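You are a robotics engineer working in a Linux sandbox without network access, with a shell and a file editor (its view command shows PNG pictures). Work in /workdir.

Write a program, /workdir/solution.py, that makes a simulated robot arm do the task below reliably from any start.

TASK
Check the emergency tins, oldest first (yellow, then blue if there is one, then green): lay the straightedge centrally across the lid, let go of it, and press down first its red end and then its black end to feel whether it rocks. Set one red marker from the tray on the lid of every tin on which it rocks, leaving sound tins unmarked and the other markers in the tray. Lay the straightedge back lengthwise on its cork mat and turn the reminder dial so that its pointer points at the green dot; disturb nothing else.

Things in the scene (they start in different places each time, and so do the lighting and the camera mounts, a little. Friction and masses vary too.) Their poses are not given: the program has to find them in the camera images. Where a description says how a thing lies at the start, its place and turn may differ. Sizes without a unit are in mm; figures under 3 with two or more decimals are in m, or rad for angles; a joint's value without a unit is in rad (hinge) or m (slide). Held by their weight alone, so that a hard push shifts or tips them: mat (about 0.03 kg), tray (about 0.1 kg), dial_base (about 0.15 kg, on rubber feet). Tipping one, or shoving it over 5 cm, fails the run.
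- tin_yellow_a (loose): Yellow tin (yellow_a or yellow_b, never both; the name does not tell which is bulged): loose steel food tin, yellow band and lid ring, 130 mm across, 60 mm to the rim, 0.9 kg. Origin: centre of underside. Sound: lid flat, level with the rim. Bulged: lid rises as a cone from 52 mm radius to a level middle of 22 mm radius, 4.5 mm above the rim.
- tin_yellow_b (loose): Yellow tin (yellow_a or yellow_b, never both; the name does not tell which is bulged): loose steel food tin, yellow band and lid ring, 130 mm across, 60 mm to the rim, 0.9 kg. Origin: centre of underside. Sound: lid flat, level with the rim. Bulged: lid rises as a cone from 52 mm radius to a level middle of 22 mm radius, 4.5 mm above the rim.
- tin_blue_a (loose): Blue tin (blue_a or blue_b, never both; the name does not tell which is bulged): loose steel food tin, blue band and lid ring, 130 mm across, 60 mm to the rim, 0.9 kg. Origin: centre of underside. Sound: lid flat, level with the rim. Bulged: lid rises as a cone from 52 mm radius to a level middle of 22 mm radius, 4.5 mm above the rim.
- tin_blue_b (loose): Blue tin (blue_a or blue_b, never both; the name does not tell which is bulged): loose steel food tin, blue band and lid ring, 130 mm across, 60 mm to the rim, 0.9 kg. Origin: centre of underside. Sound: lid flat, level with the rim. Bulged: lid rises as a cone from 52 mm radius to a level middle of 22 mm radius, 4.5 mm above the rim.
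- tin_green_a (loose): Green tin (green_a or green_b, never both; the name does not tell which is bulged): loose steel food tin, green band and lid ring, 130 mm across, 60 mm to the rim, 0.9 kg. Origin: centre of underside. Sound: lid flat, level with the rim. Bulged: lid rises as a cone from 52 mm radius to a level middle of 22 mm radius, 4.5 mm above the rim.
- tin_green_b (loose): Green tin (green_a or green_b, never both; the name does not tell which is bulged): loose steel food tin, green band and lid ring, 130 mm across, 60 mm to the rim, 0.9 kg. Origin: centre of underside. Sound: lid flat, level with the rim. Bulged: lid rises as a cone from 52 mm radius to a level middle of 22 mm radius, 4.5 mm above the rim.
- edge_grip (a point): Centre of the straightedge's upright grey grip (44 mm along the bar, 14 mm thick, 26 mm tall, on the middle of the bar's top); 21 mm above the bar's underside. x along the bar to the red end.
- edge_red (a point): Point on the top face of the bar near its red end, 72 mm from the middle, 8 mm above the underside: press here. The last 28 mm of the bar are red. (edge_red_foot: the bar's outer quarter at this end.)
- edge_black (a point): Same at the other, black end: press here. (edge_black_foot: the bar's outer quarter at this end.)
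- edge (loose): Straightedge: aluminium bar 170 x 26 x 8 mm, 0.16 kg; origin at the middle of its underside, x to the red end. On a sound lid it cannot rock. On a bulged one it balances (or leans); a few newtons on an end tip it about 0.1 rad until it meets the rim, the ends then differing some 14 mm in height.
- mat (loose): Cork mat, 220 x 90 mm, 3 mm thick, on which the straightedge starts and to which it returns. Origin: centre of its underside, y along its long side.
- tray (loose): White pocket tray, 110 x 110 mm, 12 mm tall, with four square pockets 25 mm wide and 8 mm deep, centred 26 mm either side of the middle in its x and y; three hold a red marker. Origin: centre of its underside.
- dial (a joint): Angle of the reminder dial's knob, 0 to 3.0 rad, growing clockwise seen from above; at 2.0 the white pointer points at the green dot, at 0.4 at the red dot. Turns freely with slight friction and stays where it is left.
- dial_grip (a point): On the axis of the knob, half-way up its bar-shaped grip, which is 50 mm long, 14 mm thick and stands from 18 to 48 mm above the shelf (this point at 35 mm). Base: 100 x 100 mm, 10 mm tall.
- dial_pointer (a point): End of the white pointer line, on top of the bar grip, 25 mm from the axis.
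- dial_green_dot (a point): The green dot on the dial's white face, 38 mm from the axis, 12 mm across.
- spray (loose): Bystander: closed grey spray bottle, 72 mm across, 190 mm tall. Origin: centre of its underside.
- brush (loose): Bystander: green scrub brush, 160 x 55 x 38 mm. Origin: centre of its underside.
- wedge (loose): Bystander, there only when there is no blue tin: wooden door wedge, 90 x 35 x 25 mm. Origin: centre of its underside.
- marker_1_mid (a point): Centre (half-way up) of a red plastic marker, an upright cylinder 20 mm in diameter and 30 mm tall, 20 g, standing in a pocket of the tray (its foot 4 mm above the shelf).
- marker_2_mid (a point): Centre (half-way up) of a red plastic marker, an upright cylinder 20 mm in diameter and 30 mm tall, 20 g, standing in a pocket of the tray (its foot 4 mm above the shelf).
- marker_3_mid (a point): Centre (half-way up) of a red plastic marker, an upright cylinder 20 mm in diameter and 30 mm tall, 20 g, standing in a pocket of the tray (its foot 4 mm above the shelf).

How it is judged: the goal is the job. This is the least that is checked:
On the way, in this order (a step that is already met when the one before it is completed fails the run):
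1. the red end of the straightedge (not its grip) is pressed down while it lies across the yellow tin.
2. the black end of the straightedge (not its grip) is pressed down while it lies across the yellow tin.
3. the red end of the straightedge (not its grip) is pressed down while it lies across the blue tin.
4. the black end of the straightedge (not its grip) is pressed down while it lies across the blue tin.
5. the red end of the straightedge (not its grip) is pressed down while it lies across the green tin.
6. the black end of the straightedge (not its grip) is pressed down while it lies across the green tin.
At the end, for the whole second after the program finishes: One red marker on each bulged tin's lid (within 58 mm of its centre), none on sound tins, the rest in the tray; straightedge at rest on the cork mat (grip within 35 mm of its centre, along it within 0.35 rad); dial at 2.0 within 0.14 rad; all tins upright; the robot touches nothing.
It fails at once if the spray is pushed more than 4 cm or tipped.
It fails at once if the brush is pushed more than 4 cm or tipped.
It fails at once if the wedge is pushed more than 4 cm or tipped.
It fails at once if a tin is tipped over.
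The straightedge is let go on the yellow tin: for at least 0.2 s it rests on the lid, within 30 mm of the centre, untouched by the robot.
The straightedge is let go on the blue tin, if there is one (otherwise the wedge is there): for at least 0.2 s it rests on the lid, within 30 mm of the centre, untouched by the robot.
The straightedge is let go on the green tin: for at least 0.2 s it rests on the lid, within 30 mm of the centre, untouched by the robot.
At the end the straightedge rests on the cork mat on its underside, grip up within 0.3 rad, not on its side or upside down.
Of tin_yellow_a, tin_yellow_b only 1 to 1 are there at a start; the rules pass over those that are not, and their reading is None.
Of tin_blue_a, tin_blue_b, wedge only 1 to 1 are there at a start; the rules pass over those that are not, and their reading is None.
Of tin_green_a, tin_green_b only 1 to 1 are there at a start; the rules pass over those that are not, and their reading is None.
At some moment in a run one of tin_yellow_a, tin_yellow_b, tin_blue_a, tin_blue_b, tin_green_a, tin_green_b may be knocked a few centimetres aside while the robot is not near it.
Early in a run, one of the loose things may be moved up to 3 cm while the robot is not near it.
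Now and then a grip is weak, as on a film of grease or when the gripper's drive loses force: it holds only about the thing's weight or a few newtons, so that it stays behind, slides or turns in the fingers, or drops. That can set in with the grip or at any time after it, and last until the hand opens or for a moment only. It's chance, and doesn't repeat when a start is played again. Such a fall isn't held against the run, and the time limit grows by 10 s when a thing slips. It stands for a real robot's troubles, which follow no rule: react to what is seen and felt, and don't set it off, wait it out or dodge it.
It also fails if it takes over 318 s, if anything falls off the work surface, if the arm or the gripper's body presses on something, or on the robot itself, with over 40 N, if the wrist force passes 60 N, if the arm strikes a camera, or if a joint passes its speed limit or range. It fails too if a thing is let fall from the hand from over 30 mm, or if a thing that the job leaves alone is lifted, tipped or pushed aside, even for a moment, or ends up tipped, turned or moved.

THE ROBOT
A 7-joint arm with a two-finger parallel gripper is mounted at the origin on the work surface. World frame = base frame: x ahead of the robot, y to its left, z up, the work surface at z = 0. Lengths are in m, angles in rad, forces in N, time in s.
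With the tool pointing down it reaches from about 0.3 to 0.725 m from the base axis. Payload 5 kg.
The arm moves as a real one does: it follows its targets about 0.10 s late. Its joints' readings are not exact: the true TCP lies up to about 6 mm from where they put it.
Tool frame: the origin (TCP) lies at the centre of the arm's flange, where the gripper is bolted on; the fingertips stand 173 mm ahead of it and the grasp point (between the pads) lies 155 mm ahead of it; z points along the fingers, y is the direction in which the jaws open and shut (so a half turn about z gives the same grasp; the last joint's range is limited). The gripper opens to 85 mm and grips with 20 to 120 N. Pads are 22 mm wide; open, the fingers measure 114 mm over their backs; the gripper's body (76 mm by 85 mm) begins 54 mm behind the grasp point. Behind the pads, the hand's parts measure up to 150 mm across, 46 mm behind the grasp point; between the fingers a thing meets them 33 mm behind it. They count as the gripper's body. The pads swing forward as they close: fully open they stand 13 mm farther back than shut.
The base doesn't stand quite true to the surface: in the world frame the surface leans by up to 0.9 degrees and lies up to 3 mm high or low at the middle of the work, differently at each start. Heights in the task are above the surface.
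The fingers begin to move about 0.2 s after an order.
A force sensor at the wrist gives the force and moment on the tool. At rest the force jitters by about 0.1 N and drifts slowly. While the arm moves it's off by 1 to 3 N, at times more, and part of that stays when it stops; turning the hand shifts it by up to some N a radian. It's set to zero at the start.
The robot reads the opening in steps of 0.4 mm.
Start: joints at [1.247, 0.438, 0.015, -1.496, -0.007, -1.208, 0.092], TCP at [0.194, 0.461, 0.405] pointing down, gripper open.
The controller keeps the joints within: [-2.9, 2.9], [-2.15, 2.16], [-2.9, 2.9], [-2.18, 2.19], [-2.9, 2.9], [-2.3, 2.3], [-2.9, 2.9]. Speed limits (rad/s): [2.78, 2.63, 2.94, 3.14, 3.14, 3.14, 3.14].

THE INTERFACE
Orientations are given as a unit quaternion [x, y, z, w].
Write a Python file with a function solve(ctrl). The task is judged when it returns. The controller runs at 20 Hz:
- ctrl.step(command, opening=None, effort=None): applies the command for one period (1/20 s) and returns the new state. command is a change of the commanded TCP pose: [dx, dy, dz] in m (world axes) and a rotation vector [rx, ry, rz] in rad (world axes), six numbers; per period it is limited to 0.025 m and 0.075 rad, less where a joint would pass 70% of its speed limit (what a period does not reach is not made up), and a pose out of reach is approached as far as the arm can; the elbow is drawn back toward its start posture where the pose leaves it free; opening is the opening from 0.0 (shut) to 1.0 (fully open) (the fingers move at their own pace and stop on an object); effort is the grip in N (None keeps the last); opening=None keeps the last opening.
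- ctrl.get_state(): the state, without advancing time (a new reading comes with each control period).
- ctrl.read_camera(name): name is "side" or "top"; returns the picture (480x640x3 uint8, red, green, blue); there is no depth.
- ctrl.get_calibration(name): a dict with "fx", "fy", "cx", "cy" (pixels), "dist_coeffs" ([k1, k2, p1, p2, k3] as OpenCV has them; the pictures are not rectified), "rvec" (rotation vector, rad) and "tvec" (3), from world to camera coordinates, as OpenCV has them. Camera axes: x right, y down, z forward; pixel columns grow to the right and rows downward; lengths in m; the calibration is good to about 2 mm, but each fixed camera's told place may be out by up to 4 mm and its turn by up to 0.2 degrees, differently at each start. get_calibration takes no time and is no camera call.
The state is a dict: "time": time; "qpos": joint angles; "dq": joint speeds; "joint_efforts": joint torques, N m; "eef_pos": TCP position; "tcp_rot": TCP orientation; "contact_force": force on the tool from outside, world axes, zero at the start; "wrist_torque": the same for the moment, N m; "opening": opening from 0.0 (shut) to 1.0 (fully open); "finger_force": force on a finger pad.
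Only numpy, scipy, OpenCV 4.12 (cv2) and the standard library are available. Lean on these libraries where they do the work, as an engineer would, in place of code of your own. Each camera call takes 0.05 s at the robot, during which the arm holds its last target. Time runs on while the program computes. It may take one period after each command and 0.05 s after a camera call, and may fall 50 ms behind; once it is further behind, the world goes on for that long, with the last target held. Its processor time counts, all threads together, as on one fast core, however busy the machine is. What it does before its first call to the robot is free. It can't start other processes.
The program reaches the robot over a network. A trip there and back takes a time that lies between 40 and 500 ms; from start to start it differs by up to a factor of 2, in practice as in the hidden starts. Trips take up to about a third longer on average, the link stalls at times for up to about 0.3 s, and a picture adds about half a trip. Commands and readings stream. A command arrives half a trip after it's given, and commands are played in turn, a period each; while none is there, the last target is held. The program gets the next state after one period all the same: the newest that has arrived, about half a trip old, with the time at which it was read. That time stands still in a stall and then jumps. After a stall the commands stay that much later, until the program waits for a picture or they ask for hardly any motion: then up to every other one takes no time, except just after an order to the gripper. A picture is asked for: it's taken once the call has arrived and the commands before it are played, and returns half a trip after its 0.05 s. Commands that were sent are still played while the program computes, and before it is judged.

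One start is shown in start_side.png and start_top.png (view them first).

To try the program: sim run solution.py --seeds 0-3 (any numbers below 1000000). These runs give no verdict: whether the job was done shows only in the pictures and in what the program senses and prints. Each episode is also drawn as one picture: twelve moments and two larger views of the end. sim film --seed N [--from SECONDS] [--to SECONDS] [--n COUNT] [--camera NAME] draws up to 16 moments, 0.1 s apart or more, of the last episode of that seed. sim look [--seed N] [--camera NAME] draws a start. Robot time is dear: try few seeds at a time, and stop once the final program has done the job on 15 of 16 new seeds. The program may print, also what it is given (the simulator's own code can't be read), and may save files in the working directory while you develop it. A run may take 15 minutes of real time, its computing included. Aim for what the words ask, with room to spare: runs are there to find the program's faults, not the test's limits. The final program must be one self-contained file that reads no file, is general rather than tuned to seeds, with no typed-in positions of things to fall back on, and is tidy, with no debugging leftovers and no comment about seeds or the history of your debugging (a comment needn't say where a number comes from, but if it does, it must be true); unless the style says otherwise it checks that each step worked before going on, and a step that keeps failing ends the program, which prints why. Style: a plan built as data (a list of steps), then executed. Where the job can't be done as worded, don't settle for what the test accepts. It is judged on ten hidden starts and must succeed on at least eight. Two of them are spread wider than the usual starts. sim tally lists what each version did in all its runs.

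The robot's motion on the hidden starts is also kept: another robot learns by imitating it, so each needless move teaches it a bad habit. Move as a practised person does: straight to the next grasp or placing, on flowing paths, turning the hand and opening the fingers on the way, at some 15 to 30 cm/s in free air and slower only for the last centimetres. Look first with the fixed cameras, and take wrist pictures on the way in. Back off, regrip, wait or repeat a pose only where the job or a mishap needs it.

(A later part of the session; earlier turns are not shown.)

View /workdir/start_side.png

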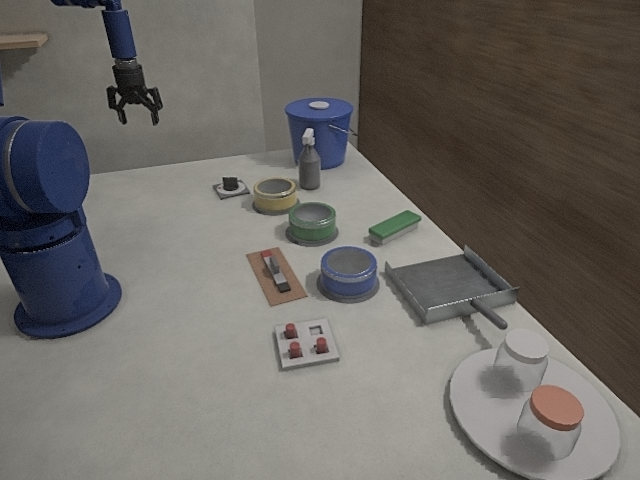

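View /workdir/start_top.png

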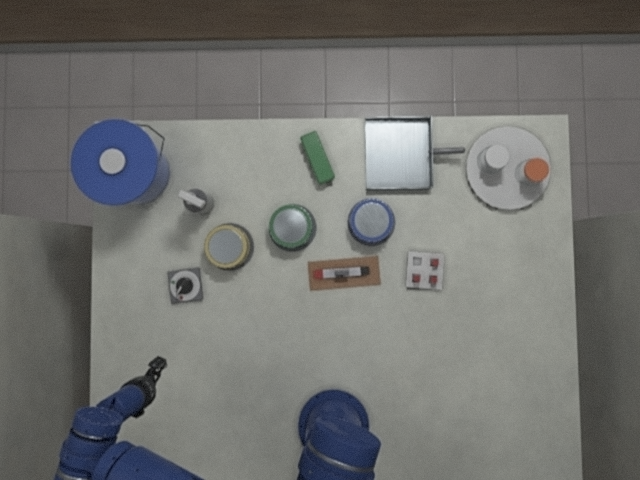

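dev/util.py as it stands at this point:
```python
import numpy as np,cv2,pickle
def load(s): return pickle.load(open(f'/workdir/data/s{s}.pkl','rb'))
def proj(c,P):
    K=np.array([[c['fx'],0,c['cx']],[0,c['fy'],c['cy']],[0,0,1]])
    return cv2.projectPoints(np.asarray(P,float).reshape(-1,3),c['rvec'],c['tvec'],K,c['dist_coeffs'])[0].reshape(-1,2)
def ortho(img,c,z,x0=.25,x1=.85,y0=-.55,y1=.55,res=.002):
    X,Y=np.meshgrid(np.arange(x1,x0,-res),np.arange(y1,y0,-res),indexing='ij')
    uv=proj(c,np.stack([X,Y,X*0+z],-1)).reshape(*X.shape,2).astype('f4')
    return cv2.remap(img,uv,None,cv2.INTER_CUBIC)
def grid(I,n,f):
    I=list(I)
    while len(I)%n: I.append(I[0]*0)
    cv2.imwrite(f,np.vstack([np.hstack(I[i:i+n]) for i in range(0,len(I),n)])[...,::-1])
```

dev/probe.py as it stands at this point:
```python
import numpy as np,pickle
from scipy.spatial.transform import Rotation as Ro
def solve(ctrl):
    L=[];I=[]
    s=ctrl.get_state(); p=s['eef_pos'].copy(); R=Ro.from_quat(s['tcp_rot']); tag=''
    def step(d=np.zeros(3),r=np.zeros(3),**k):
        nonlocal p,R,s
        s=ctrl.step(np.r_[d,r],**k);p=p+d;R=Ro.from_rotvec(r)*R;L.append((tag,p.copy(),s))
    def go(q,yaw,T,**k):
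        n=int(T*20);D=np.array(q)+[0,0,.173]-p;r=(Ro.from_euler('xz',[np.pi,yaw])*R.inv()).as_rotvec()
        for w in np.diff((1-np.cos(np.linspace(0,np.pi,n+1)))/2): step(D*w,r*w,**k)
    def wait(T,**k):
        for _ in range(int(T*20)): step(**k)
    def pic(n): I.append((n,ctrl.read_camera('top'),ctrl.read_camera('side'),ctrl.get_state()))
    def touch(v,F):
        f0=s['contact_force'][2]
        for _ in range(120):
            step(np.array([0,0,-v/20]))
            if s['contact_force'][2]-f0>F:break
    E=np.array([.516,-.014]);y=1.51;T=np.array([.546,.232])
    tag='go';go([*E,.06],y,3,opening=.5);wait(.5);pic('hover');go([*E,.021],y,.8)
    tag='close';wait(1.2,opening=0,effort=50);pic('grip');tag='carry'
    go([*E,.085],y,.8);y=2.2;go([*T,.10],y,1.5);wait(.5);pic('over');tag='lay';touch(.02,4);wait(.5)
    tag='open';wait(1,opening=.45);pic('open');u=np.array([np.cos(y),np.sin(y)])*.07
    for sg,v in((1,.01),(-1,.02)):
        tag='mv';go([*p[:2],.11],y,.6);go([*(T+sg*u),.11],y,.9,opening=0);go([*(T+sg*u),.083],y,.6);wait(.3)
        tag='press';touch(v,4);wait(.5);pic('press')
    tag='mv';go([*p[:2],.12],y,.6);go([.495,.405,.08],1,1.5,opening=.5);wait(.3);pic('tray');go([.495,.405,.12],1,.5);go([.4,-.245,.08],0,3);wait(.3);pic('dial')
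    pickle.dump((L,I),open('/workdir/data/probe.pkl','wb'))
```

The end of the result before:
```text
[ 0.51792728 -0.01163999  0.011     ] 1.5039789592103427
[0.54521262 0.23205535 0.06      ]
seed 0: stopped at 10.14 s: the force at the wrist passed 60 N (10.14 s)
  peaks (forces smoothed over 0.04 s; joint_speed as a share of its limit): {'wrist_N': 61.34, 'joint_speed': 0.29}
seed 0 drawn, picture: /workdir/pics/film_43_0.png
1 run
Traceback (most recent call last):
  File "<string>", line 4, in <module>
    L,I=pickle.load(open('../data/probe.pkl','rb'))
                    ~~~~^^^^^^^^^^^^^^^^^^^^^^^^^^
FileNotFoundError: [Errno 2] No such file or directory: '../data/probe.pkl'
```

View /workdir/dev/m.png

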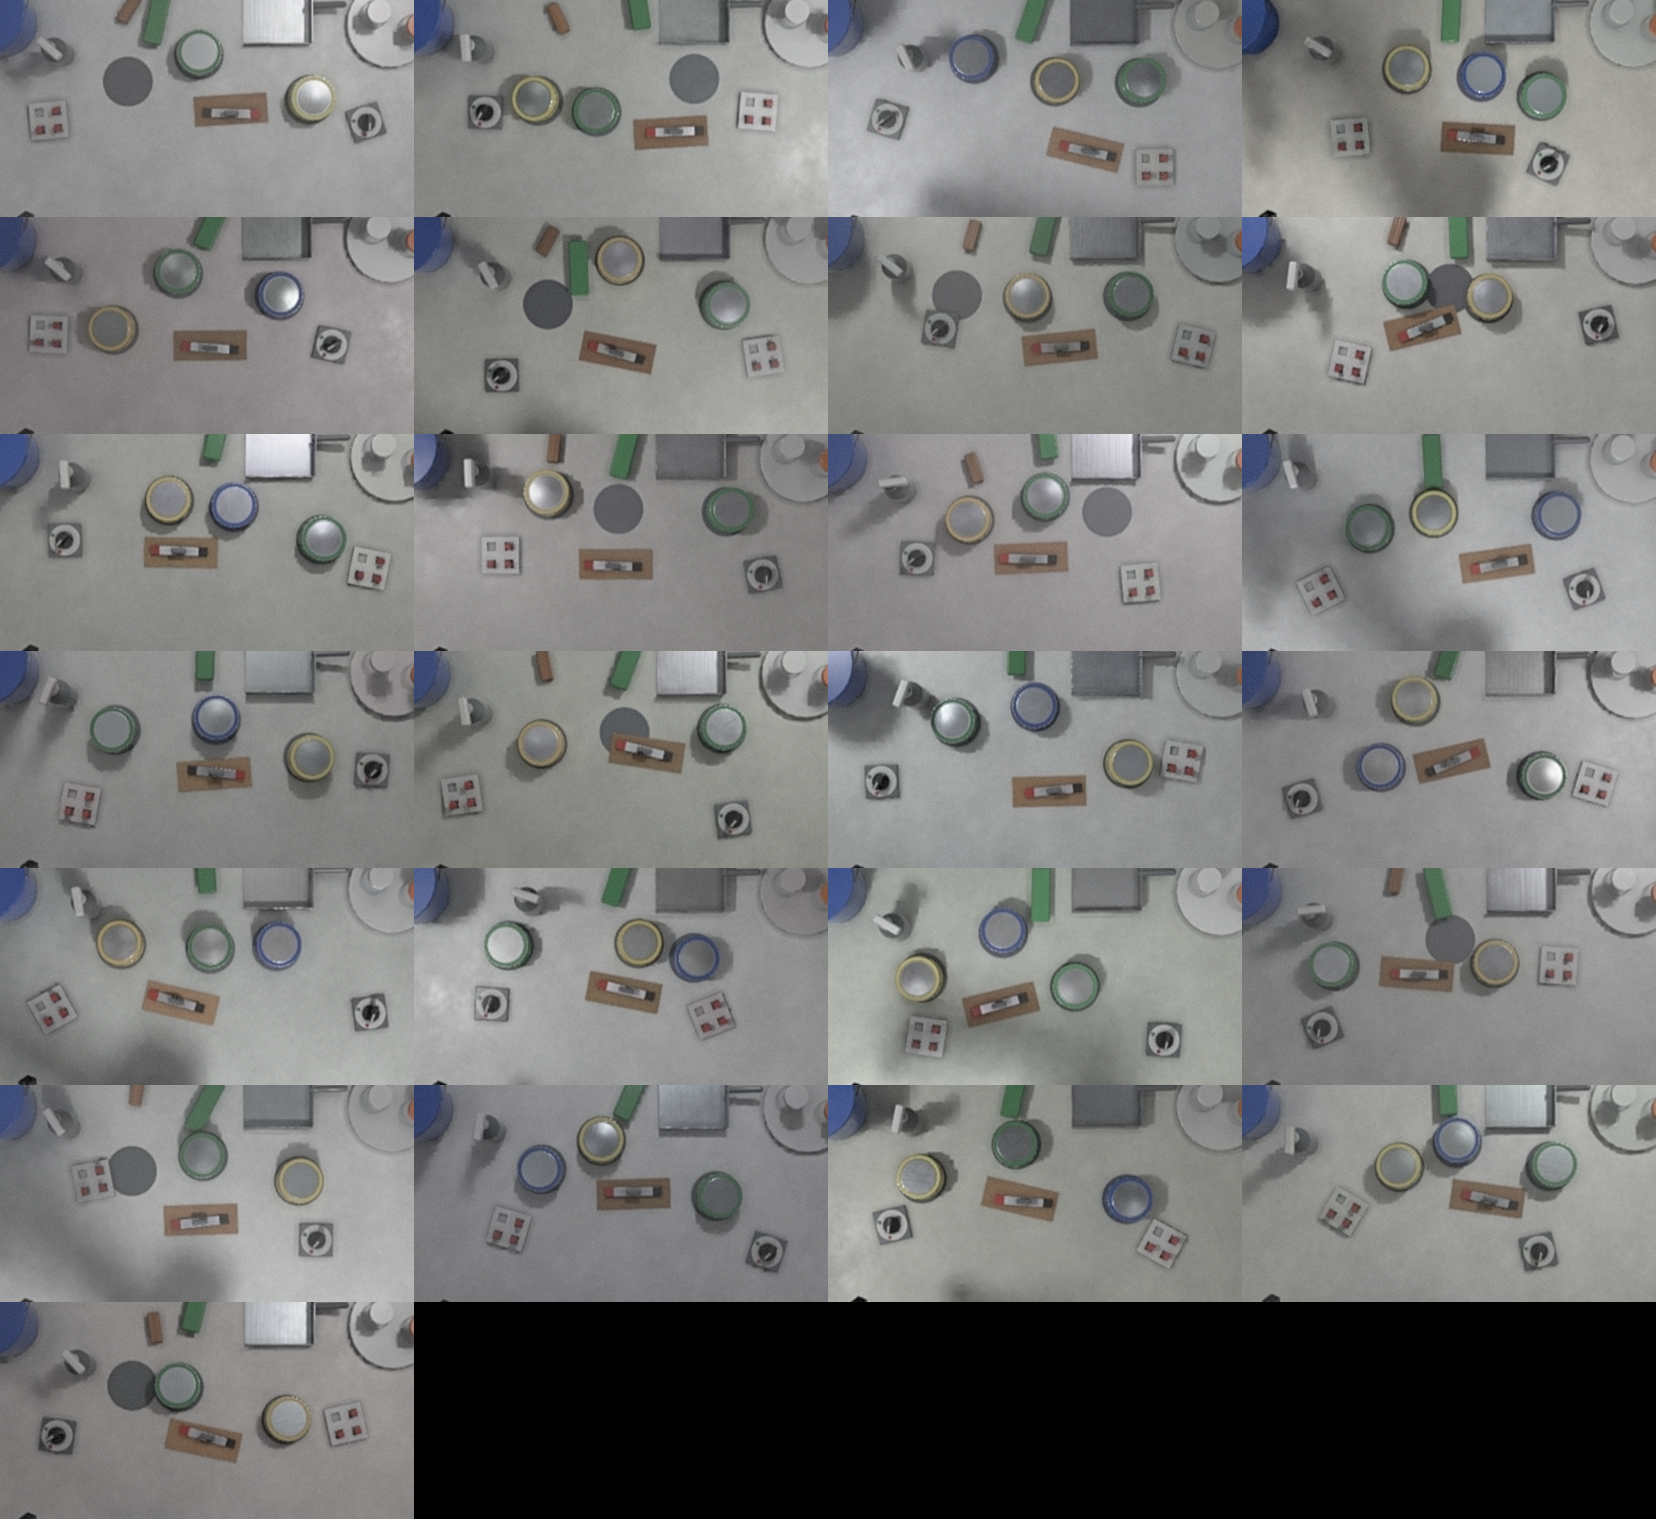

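```bash
cd /workdir/dev; python3 - <<'E'
t=open('probe.py').read()
t=t.replace("""            if s['contact_force'][2]-f0>F:break
""","""            if s['contact_force'][2]-f0>F:break
        step(np.array([0,0,v*.15]));wait(.3);pickle.dump((L,I),open('/workdir/data/probe.pkl','wb'))
""").replace("touch(.02,4)","touch(.008,3)").replace("(1,.01),(-1,.02)","(1,.005),(-1,.01)").replace("touch(v,4)","touch(v,3)").replace("go([*T,.10]","go([*T,.093]")
open('probe.py','w').write(t)
E
cd ..; sim run dev/probe.py --seeds 0; cd dev; cat > pp.py <<'E'
from util import *
np.set_printoptions(precision=2,suppress=True,linewidth=200)
L,I=pickle.load(open('../data/probe.pkl','rb'))
for i,(t,p,s) in enumerate(L[:530]):
  if t in('press','lay') or i%6==0 or (t in('close','open') and i%2==0): print(t,'%.2f'%s['time'],'%.1f'%(p[2]*1e3-173),(s['eef_pos']-p)*1e3,s['contact_force'],'%.1f %.1f'%(s['opening']*85,s['finger_force']))
grid([x[k][60:400,80:560] for x in I for k in (1,2)],4,'m.png')
E
python3 pp.py | tr -s ' '
```

View /workdir/dev/m.png

```text
seed 0: ran (29.81 s)
  peaks (forces smoothed over 0.04 s; joint_speed as a share of its limit): {'wrist_N': 20.19, 'joint_speed': 0.49}
seed 0 drawn, picture: /workdir/pics/film_44_0.png
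1 run
go 0.03 231.1 [-0.22 0.32 0.12] [ 0.03 -0.03 0.07] 85.1 0.0
go 0.33 225.5 [-9.73 13.13 3.77] [-0.66 0.65 0.63] 74.0 0.0
go 0.62 212.1 [-14.44 21.38 8.38] [-1.21 0.74 -0.46] 42.4 0.0
go 0.93 192.2 [-20.87 30.54 11.73] [-0.54 -0.31 -1.39] 42.4 0.0
go 1.23 167.7 [-24.95 36.44 14.21] [ 0.24 0.56 -0.44] 42.4 0.0
go 1.52 141.1 [-26.53 38.75 19.89] [-1.14 1.34 0.63] 42.4 0.0
go 1.82 114.9 [-25.74 35.76 18.7 ] [0.02 0.77 0.32] 42.4 0.0
go 2.12 91.7 [-24.86 26.37 16.04] [-1.3 0.45 0.38] 42.4 0.0
go 2.42 73.8 [-19.97 18.74 12.97] [-0.1 0.15 -1.12] 42.4 0.0
go 2.73 62.9 [-11.87 8.22 9.12] [ 0.35 0.61 -1.57] 42.4 0.0
go 3.02 60.0 [-1.41 1.12 1.38] [-0.25 -0.69 0.52] 42.4 0.0
go 3.33 60.0 [-0.22 0.16 0.55] [-0.03 -0.17 -0.14] 42.4 0.0
go 3.90 56.7 [ 0.03 -0.05 3.82] [-0.43 -0.07 -0.26] 42.4 0.0
go 4.20 36.7 [ 2.23 0.05 14.17] [ 0.68 -0.62 1.04] 42.4 0.0
go 4.50 21.4 [0.02 0.18 5.52] [-0.26 0.07 -0.56] 42.4 0.0
close 4.60 21.0 [-0.03 0.04 1.69] [-0.07 0.33 -0.32] 42.4 0.0
close 4.70 21.0 [-0.06 -0.02 0.18] [-0.66 -0.02 -0.14] 42.4 0.0
close 4.80 21.0 [ 0.05 -0.02 0.15] [-0.51 0.11 -0.17] 42.4 0.0
close 4.90 21.0 [ 0.05 -0.02 0.12] [-0.41 0.1 -0.18] 30.6 0.0
close 5.00 21.0 [-0.04 -0.04 0.08] [-1.95 0.14 -0.09] 15.5 0.3
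close 5.10 21.0 [ 0.04 -0.04 0.18] [-1.02 1.09 20.16] 12.9 52.5
close 5.20 21.0 [ 0.04 -0.05 0.18] [-1.04 1.27 20.04] 12.9 52.5
close 5.30 21.0 [ 0.04 -0.05 0.18] [-0.92 1.31 20.04] 12.9 52.5
close 5.40 21.0 [ 0.04 -0.04 0.18] [-1.02 1.32 20.04] 12.9 52.5
close 5.50 21.0 [ 0.04 -0.04 0.18] [-1.04 1.22 20.01] 12.9 52.5
close 5.60 21.0 [ 0.04 -0.05 0.18] [-1.03 1.12 20.06] 12.9 52.5
close 5.70 21.0 [ 0.04 -0.04 0.18] [-1.06 1.31 20.09] 12.9 52.5
carry 6.27 35.2 [ 0.02 -0.04 -13.97] [ 0.34 -0.75 0.77] 12.9 49.8
carry 6.57 70.8 [ -1.77 -0.02 -20.43] [-1.84 -1.3 -1.94] 12.9 49.4
carry 6.87 85.0 [ 0.22 -0.65 -1.4 ] [-0.27 0.33 -0.27] 12.9 49.4
carry 7.17 86.0 [ -2.88 -24.95 -0.36] [-0.35 0.33 0.16] 12.9 49.4
carry 7.47 88.2 [ -4.17 -35.87 0.22] [-1.66 1.39 -1.74] 12.9 49.4
carry 7.77 90.6 [ -4.13 -36.32 4.27] [-1.72 0.94 -1.12] 12.9 49.4
carry 8.07 92.5 [ -3. -23.78 0.08] [-1.58 1.88 -1.73] 12.9 49.4
carry 8.37 93.0 [-0.36 -2.6 0.08] [-1.15 -0.71 -1.72] 12.9 49.4
carry 8.67 93.0 [-0.09 2.21 0.8 ] [-0.69 -0.46 -1.87] 12.9 49.4
lay 9.14 92.6 [0.03 0.28 0.67] [-0.92 -0.18 -1.46] 12.9 49.4
lay 9.19 92.2 [0.01 0.29 1.07] [-0.93 -0.48 -1.5 ] 12.9 49.4
lay 9.24 91.8 [-0.05 0.35 1.44] [-0.98 -0.08 -1.61] 12.9 49.4
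lay 9.29 91.4 [-0.17 0.33 1.82] [-0.8 -0.15 -1.52] 12.9 49.4
lay 9.34 91.0 [-0.31 0.12 2.01] [-0.54 0.05 -1.42] 12.9 49.4
lay 9.39 90.6 [-0.34 -0.14 2.07] [-1.09 -0.16 -1.33] 12.9 49.4
lay 9.44 90.2 [-0.29 -0.34 2.06] [-0.96 0.02 -1.04] 12.9 49.4
lay 9.49 89.8 [-0.34 -0.46 1.94] [-0.97 -0.2 -1.48] 12.9 49.4
lay 9.54 89.4 [-0.5 -0.51 1.77] [-0.47 -0.25 -2.12] 12.9 49.4
lay 9.59 89.0 [-0.73 -0.5 1.63] [-0.32 -0.34 -1.24] 12.9 49.4
lay 9.64 88.6 [-0.94 -0.49 1.55] [-0.25 -0.69 -1.35] 12.9 49.4
lay 9.69 88.2 [-0.77 -0.29 1.56] [-0.52 -0.4 -1.5 ] 12.9 49.4
lay 9.74 87.8 [-0.52 -0.13 1.62] [-0.7 -0.29 -1.59] 12.9 49.4
lay 9.79 87.4 [-0.39 -0.08 1.7 ] [-0.95 -0.18 -1.49] 12.9 49.4
lay 9.84 87.0 [-0.27 -0.06 1.75] [-0.65 -0.2 -1.15] 12.9 49.4
lay 9.89 86.6 [-0.18 -0.07 1.78] [-1.11 -0.35 -1.42] 12.9 49.4
lay 9.94 86.2 [-0.12 -0.06 1.78] [-0.85 -0.09 -1.49] 12.9 49.4
lay 9.99 85.8 [-0.08 -0.04 1.76] [-1.12 -0. -1.58] 12.9 49.4
lay 10.04 85.4 [-0.05 -0.01 1.75] [-0.99 0. -1.56] 12.9 49.4
lay 10.09 85.0 [-0.03 0.02 1.74] [-0.69 -0.09 -1.31] 12.9 49.4
lay 10.14 84.6 [-0.01 0.05 1.72] [-0.62 0.25 -1.62] 12.9 49.4
lay 10.19 84.2 [0.01 0.06 1.73] [-0.74 0.32 -1.29] 12.9 49.4
lay 10.24 83.8 [0.03 0.08 1.73] [-1.79 0.35 1.86] 12.9 49.8
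lay 10.29 85.0 [0.05 0.1 0.43] [-6.31 -0.02 18.82] 12.9 52.3
lay 10.34 85.0 [0.16 0.13 0.46] [-3.89 -0.21 11.87] 12.9 51.5
lay 10.39 85.0 [0.18 0.12 0.49] [-2.16 -0.39 4.87] 12.9 50.3
lay 10.44 85.0 [0.16 0.1 0.55] [-0.46 -0.11 -0.34] 12.9 49.6
lay 10.49 85.0 [0.11 0.08 0.56] [-0.52 -0.33 -0.66] 12.9 49.5
lay 10.54 85.0 [0.09 0.07 0.54] [-0.4 -0.23 0.08] 12.9 49.6
lay 10.59 85.0 [0.1 0.09 0.54] [-1.12 -0.44 0.79] 12.9 49.7
lay 10.64 85.0 [0.12 0.09 0.53] [-1.32 -0.58 1.24] 12.9 49.8
lay 10.69 85.0 [0.13 0.09 0.53] [-1.23 -0.38 1.45] 12.9 49.8
lay 10.74 85.0 [0.14 0.09 0.53] [-1.25 -0.5 1.34] 12.9 49.8
lay 10.79 85.0 [0.15 0.1 0.53] [-1.48 -0.54 1.41] 12.9 49.8
lay 10.84 85.0 [0.14 0.11 0.53] [-1.29 -0.51 1.41] 12.9 49.8
lay 10.89 85.0 [0.15 0.11 0.54] [-1.18 -0.56 1.41] 12.9 49.8
lay 10.94 85.0 [0.16 0.11 0.53] [-1.19 -0.57 1.33] 12.9 49.8
lay 10.99 85.0 [0.16 0.12 0.53] [-1.3 -0.42 1.29] 12.9 49.8
lay 11.04 85.0 [0.17 0.13 0.53] [-1.23 -0.52 1.35] 12.9 49.8
lay 11.09 85.0 [0.18 0.13 0.52] [-1.21 -0.52 1.3 ] 12.9 49.8
open 11.14 85.0 [0.18 0.13 0.52] [-1.42 -0.62 1.38] 12.9 49.8
open 11.24 85.0 [0.19 0.15 0.52] [-1.26 -0.52 1.18] 12.9 49.8
open 11.34 85.0 [0.2 0.16 0.52] [-1.34 -0.49 1.17] 12.9 49.8
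open 11.44 85.0 [0.18 0.22 0.48] [-0.8 -0.28 0.01] 25.0 0.0
open 11.54 85.0 [0.2 0.24 0.46] [-0.8 -0.21 -0.03] 37.9 0.0
open 11.64 85.0 [0.23 0.22 0.49] [-0.9 -0.24 0.26] 38.3 0.0
open 11.74 85.0 [0.24 0.21 0.52] [-0.72 -0.27 -0.01] 38.3 0.0
open 11.84 85.0 [0.25 0.21 0.52] [-0.8 -0.26 -0.01] 38.3 0.0
open 11.94 85.0 [0.26 0.22 0.52] [-0.65 -0.05 0. ] 38.3 0.0
open 12.04 85.0 [0.27 0.22 0.52] [-0.71 -0.17 0.02] 38.3 0.0
mv 12.52 88.7 [ 0.28 0.23 -3.16] [-0.68 0.07 -0.08] 38.3 0.0
mv 12.82 106.3 [ -0.24 -0.06 -14.1 ] [-1.3 -0.52 -0.77] 38.3 0.0
mv 13.12 110.0 [ 3.03 -3.05 1.39] [-0.78 0.15 0.46] 38.3 0.0
mv 13.42 110.0 [ 11.41 -14.53 1.14] [0.14 0.58 0.21] 11.4 0.0
mv 13.72 110.0 [ 7.28 -9.68 1.14] [-1.38 0.83 -0.48] 0.0 0.0
mv 14.02 106.0 [-0.18 0.67 4.52] [-1.24 0.16 0.18] 0.0 0.0
mv 14.32 87.0 [ 1.11 -0.43 15.59] [-1.03 0.03 0.85] 0.0 0.0
mv 14.62 83.0 [-0.14 -0.2 -0.42] [-0.88 -0.51 -0.03] 0.0 0.2
press 14.82 82.8 [-0.22 -0.07 -0.18] [-0.81 0.02 0.32] 0.0 0.2
press 14.87 82.5 [-0.24 -0.08 0.08] [-0.8 -0.08 0.15] 0.0 0.2
press 14.92 82.3 [-0.24 -0.07 0.34] [-0.73 -0.37 0.09] 0.0 0.2
press 14.97 82.0 [-0.21 -0.05 0.6 ] [-0.93 -0.15 0.37] 0.0 0.2
press 15.02 81.8 [-0.17 -0.03 0.86] [-1.09 -0.26 0.04] 0.0 0.2
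press 15.07 81.5 [-0.11 0. 1.13] [-1.02 -0. 0.4 ] 0.0 0.2
press 15.12 81.3 [-0.06 0.02 1.4 ] [-0.99 -0.07 0.43] 0.0 0.2
press 15.17 81.0 [-0. 0.06 1.65] [-1.28 0.03 0.3 ] 0.0 0.2
press 15.22 80.8 [0.05 0.09 1.92] [-0.89 -0.22 0.29] 0.0 0.2
press 15.27 80.5 [0.11 0.12 2.18] [-0.91 -0.25 0.23] 0.0 0.1
press 15.32 80.3 [0.17 0.15 2.45] [-0.97 -0.38 0.03] 0.0 0.1
press 15.37 80.0 [0.23 0.19 2.66] [-0.79 -0.27 0.43] 0.0 0.2
press 15.42 79.8 [0.23 0.21 2.56] [-1.3 -0.04 1.07] 0.0 0.3
press 15.47 79.5 [0.22 0.24 2.27] [-1.17 0.24 0.67] 0.0 0.4
press 15.52 79.3 [0.19 0.25 1.93] [-1.55 0.08 0.78] 0.0 0.4
press 15.57 79.0 [0.18 0.26 1.64] [-0.96 -0.02 0.68] 0.0 0.4
press 15.62 78.8 [0.19 0.27 1.46] [-0.51 0.19 0.96] 0.0 0.4
press 15.67 78.5 [0.21 0.27 1.38] [-0.61 0.38 0.45] 0.0 0.4
press 15.72 78.3 [0.25 0.29 1.39] [-0.72 0.53 0.98] 0.0 0.4
press 15.77 78.0 [0.29 0.29 1.45] [-0.79 0.45 0.76] 0.0 0.4
press 15.82 77.8 [0.33 0.3 1.52] [-0.97 0.51 0.75] 0.0 0.4
press 15.87 77.5 [0.38 0.32 1.59] [-1.06 0.73 0.65] 0.0 0.4
press 15.92 77.3 [0.42 0.33 1.64] [-1.05 0.69 0.61] 0.0 0.4
press 15.97 77.0 [0.45 0.36 1.67] [-1.16 0.84 0.65] 0.0 0.4
press 16.02 76.8 [0.48 0.38 1.68] [-1.38 0.6 0.81] 0.0 0.4
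press 16.07 76.5 [0.44 0.34 1.63] [-0.87 0.99 2.64] 0.0 1.4
press 16.12 76.3 [0.38 0.33 1.6 ] [-0.92 2.26 9.69] 0.0 4.9
press 16.17 77.0 [0.39 0.35 0.75] [-1.93 2. 12.61] -0.0 6.4
press 16.22 77.0 [0.39 0.36 0.72] [-2.28 1.92 13.88] -0.0 7.0
press 16.27 77.0 [0.37 0.36 0.72] [-1.89 1.96 13.53] -0.0 6.8
press 16.32 77.0 [0.35 0.36 0.73] [-1.7 2.19 13.24] -0.0 6.7
press 16.37 77.0 [0.33 0.35 0.73] [-1.46 2.11 13.09] -0.0 6.6
press 16.42 77.0 [0.33 0.35 0.74] [-1.25 2.14 12.83] -0.0 6.5
press 16.47 77.0 [0.32 0.33 0.75] [-1.07 2.43 12.61] -0.0 6.4
press 16.52 77.0 [0.31 0.32 0.76] [-0.74 2.71 12.47] 0.0 6.2
press 16.57 77.0 [0.29 0.32 0.76] [-0.38 2.82 12.21] 0.0 6.1
press 16.62 77.0 [0.28 0.31 0.77] [-0.2 2.8 11.94] 0.0 6.0
press 16.67 77.0 [0.26 0.31 0.77] [ 0.02 3. 11.73] 0.0 5.9
press 16.72 77.0 [0.26 0.3 0.78] [ 0.17 3.32 11.54] 0.0 5.8
press 16.77 77.0 [0.24 0.29 0.78] [ 0.32 3.06 11.26] 0.0 5.7
press 16.82 77.0 [0.22 0.28 0.78] [ 0.22 2.95 11.16] 0.0 5.7
press 16.87 77.0 [0.21 0.27 0.79] [ 0.41 3.09 10.93] 0.0 5.6
press 16.92 77.0 [0.19 0.26 0.79] [ 0.14 2.81 10.96] 0.0 5.5
press 16.97 77.0 [0.18 0.26 0.8 ] [ 0.25 2.84 10.71] 0.0 5.4
mv 17.29 77.6 [0.14 0.23 0.25] [ 0.09 2.58 10.41] 0.0 5.3
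mv 17.59 97.8 [ -1.04 -0.55 -19.51] [-0.88 0.6 -0.41] 0.0 0.5
mv 17.89 110.0 [-0.31 0.56 -2.85] [0.04 1.35 0.43] 0.0 0.0
mv 18.19 110.0 [-18.67 25.73 3.71] [-2.66 -1.47 -0.92] 0.0 0.0
mv 18.49 110.0 [-20.08 27.45 4.44] [-1.06 -0.27 -0.21] 0.0 0.0
mv 18.79 109.5 [-2.21 2.1 3.64] [ 0.1 -0.6 1.04] 0.0 0.0
mv 19.09 93.0 [ 1. -0.89 13.95] [-1.13 -0.69 -0.06] 0.0 0.0
mv 19.39 83.0 [-0.36 1.05 1.73] [-0.97 -0.14 -1.02] 0.0 0.0
press 19.69 82.5 [-0.08 1.63 0.06] [-0.5 0.05 0.17] 0.0 0.0
press 19.74 82.0 [-0.05 1.64 0.57] [-0.79 0.05 0.37] 0.0 0.0
press 19.79 81.5 [0.03 1.64 1.06] [-0.57 0.17 0.36] 0.0 0.0
press 19.84 81.0 [-0.07 1.64 1.34] [-0.76 -0.12 -0.01] 0.0 0.0
press 19.89 80.5 [-0.18 1.46 1.6 ] [-1.05 -0.05 0.02] 0.0 0.0
press 19.94 80.0 [-0.17 1.04 1.96] [-1.02 -0.02 0.27] 0.0 0.1
press 19.99 79.5 [-0.07 0.64 2.41] [-0.76 0.22 0.72] 0.0 0.2
press 20.04 79.0 [0.06 0.37 2.89] [-1.24 0.26 0.64] 0.0 0.2
press 20.09 78.5 [0.17 0.27 3.32] [-0.81 0.36 0.5 ] 0.0 0.3
press 20.14 78.0 [0.24 0.29 3.65] [-0.83 0.01 1.05] 0.0 0.3
press 20.19 77.5 [0.28 0.27 3.61] [-0.43 -0.37 1.36] 0.0 0.4
press 20.24 77.0 [0.28 0.26 3.32] [-0.75 -0.71 0.86] 0.0 0.4
press 20.29 76.5 [0.22 0.25 2.89] [-0.35 -0.68 1.05] 0.0 0.5
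press 20.34 76.0 [0.14 0.25 2.49] [-0.22 -1.04 0.82] 0.0 0.5
press 20.39 75.5 [0.09 0.24 2.19] [-0.31 -0.92 1.67] 0.0 0.8
press 20.44 75.0 [0.11 0.19 2.16] [-1.31 -1.26 11.52] -0.0 5.7
press 20.49 76.5 [0.16 0.18 0.44] [-3.26 -1.52 17.7 ] -0.0 8.8
press 20.54 76.5 [0.21 0.18 0.36] [-3.73 -1.68 20.14] -0.0 9.9
press 20.59 76.5 [0.22 0.19 0.36] [-3.59 -1.62 19.8 ] -0.0 9.8
press 20.64 76.5 [0.22 0.19 0.36] [-3.7 -1.71 19.75] -0.0 9.8
press 20.69 76.5 [0.22 0.19 0.36] [-3.67 -1.6 19.88] -0.0 9.8
press 20.74 76.5 [0.22 0.19 0.37] [-3.8 -1.6 19.68] -0.0 9.8
press 20.79 76.5 [0.22 0.19 0.36] [-3.71 -1.65 19.69] -0.0 9.8
press 20.84 76.5 [0.22 0.19 0.36] [-3.69 -1.64 19.77] -0.0 9.8
press 20.89 76.5 [0.21 0.19 0.36] [-3.75 -1.66 19.75] -0.0 9.8
press 20.94 76.5 [0.21 0.19 0.36] [-3.73 -1.65 19.77] -0.0 9.8
press 20.99 76.5 [0.22 0.19 0.36] [-3.75 -1.55 19.73] -0.0 9.8
press 21.04 76.5 [0.21 0.19 0.36] [-3.78 -1.59 19.78] -0.0 9.8
press 21.09 76.5 [0.22 0.19 0.36] [-3.68 -1.59 19.76] -0.0 9.8
press 21.14 76.5 [0.22 0.19 0.37] [-3.81 -1.55 19.81] -0.0 9.8
press 21.19 76.5 [0.22 0.18 0.36] [-3.67 -1.61 19.77] -0.0 9.8
press 21.24 76.5 [0.21 0.19 0.36] [-3.78 -1.59 19.75] -0.0 9.8
press 21.29 76.5 [0.22 0.19 0.37] [-3.65 -1.53 19.68] -0.0 9.8
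mv 21.77 87.4 [ 0.21 0.19 -10.51] [-3.66 -1.45 19.78] -0.0 9.8
mv 22.07 117.1 [ -1.47 -1.44 -20.77] [-0.29 -0.37 1. ] 0.0 0.0
mv 22.37 118.3 [ 4.05 -8.85 3.44] [-1.02 0.93 -0.36] 0.0 0.0
mv 22.67 110.0 [ 11.98 -30.15 10.87] [-0.41 -0.29 0.75] 34.2 0.0
mv 22.97 97.9 [ 14.7 -38.79 11.65] [-3.4 0.61 -0.97] 42.4 0.0
mv 23.27 86.6 [ 12.72 -32.06 10.51] [-1.64 -0.48 0.89] 42.4 0.0
mv 23.57 80.4 [ 6.14 -12.85 6.71] [ 1.27 0.61 -0.18] 42.4 0.0
mv 23.87 80.0 [ 1.38 -0.93 4.29] [ 0.05 -0.17 -0.06] 42.4 0.0
mv 24.44 93.8 [ 0.49 0.05 -12.87] [ 0.09 -0.02 0.37] 42.4 0.0
mv 24.74 120.0 [ -0.92 -0.65 -11.46] [-1.52 -1.02 0.38] 42.4 0.0
mv 25.04 119.0 [ 2.24 13.03 2.67] [ 0.42 0.49 -1.07] 42.4 0.0
mv 25.34 116.2 [ 1.79 30.8 0.74] [-1.83 -0.14 0.2 ] 42.4 0.0
mv 25.64 111.8 [ 4.17 43.2 2.03] [-0.74 0.29 -0.52] 42.4 0.0
mv 25.94 106.2 [ 5.77 52.33 2.96] [ 0.81 -0.1 0.05] 42.4 0.0
mv 26.24 100.0 [ 6.92 56.56 3.55] [-1.28 -0.46 1.54] 42.4 0.0
mv 26.54 93.8 [ 7.48 55.39 3.71] [ 1.18 0.64 -1.2 ] 42.4 0.0
mv 26.84 88.2 [ 7.53 48.83 5.33] [-3.76 -0.38 -0.2 ] 42.4 0.0
mv 27.14 83.8 [ 4.15 46.86 5.3 ] [ 0.61 -2.52 -0.28] 42.4 0.0
mv 27.44 81.0 [ 9.14 55.85 5.65] [ 0.59 -1.01 -0.05] 42.4 0.0
mv 27.74 80.0 [ 2. 18.28 3.74] [ 0.09 -0.77 0.5 ] 42.4 0.0
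mv 28.04 80.0 [0.16 0.65 0.77] [ 0.4 -0.62 0.41] 42.4 0.0
```

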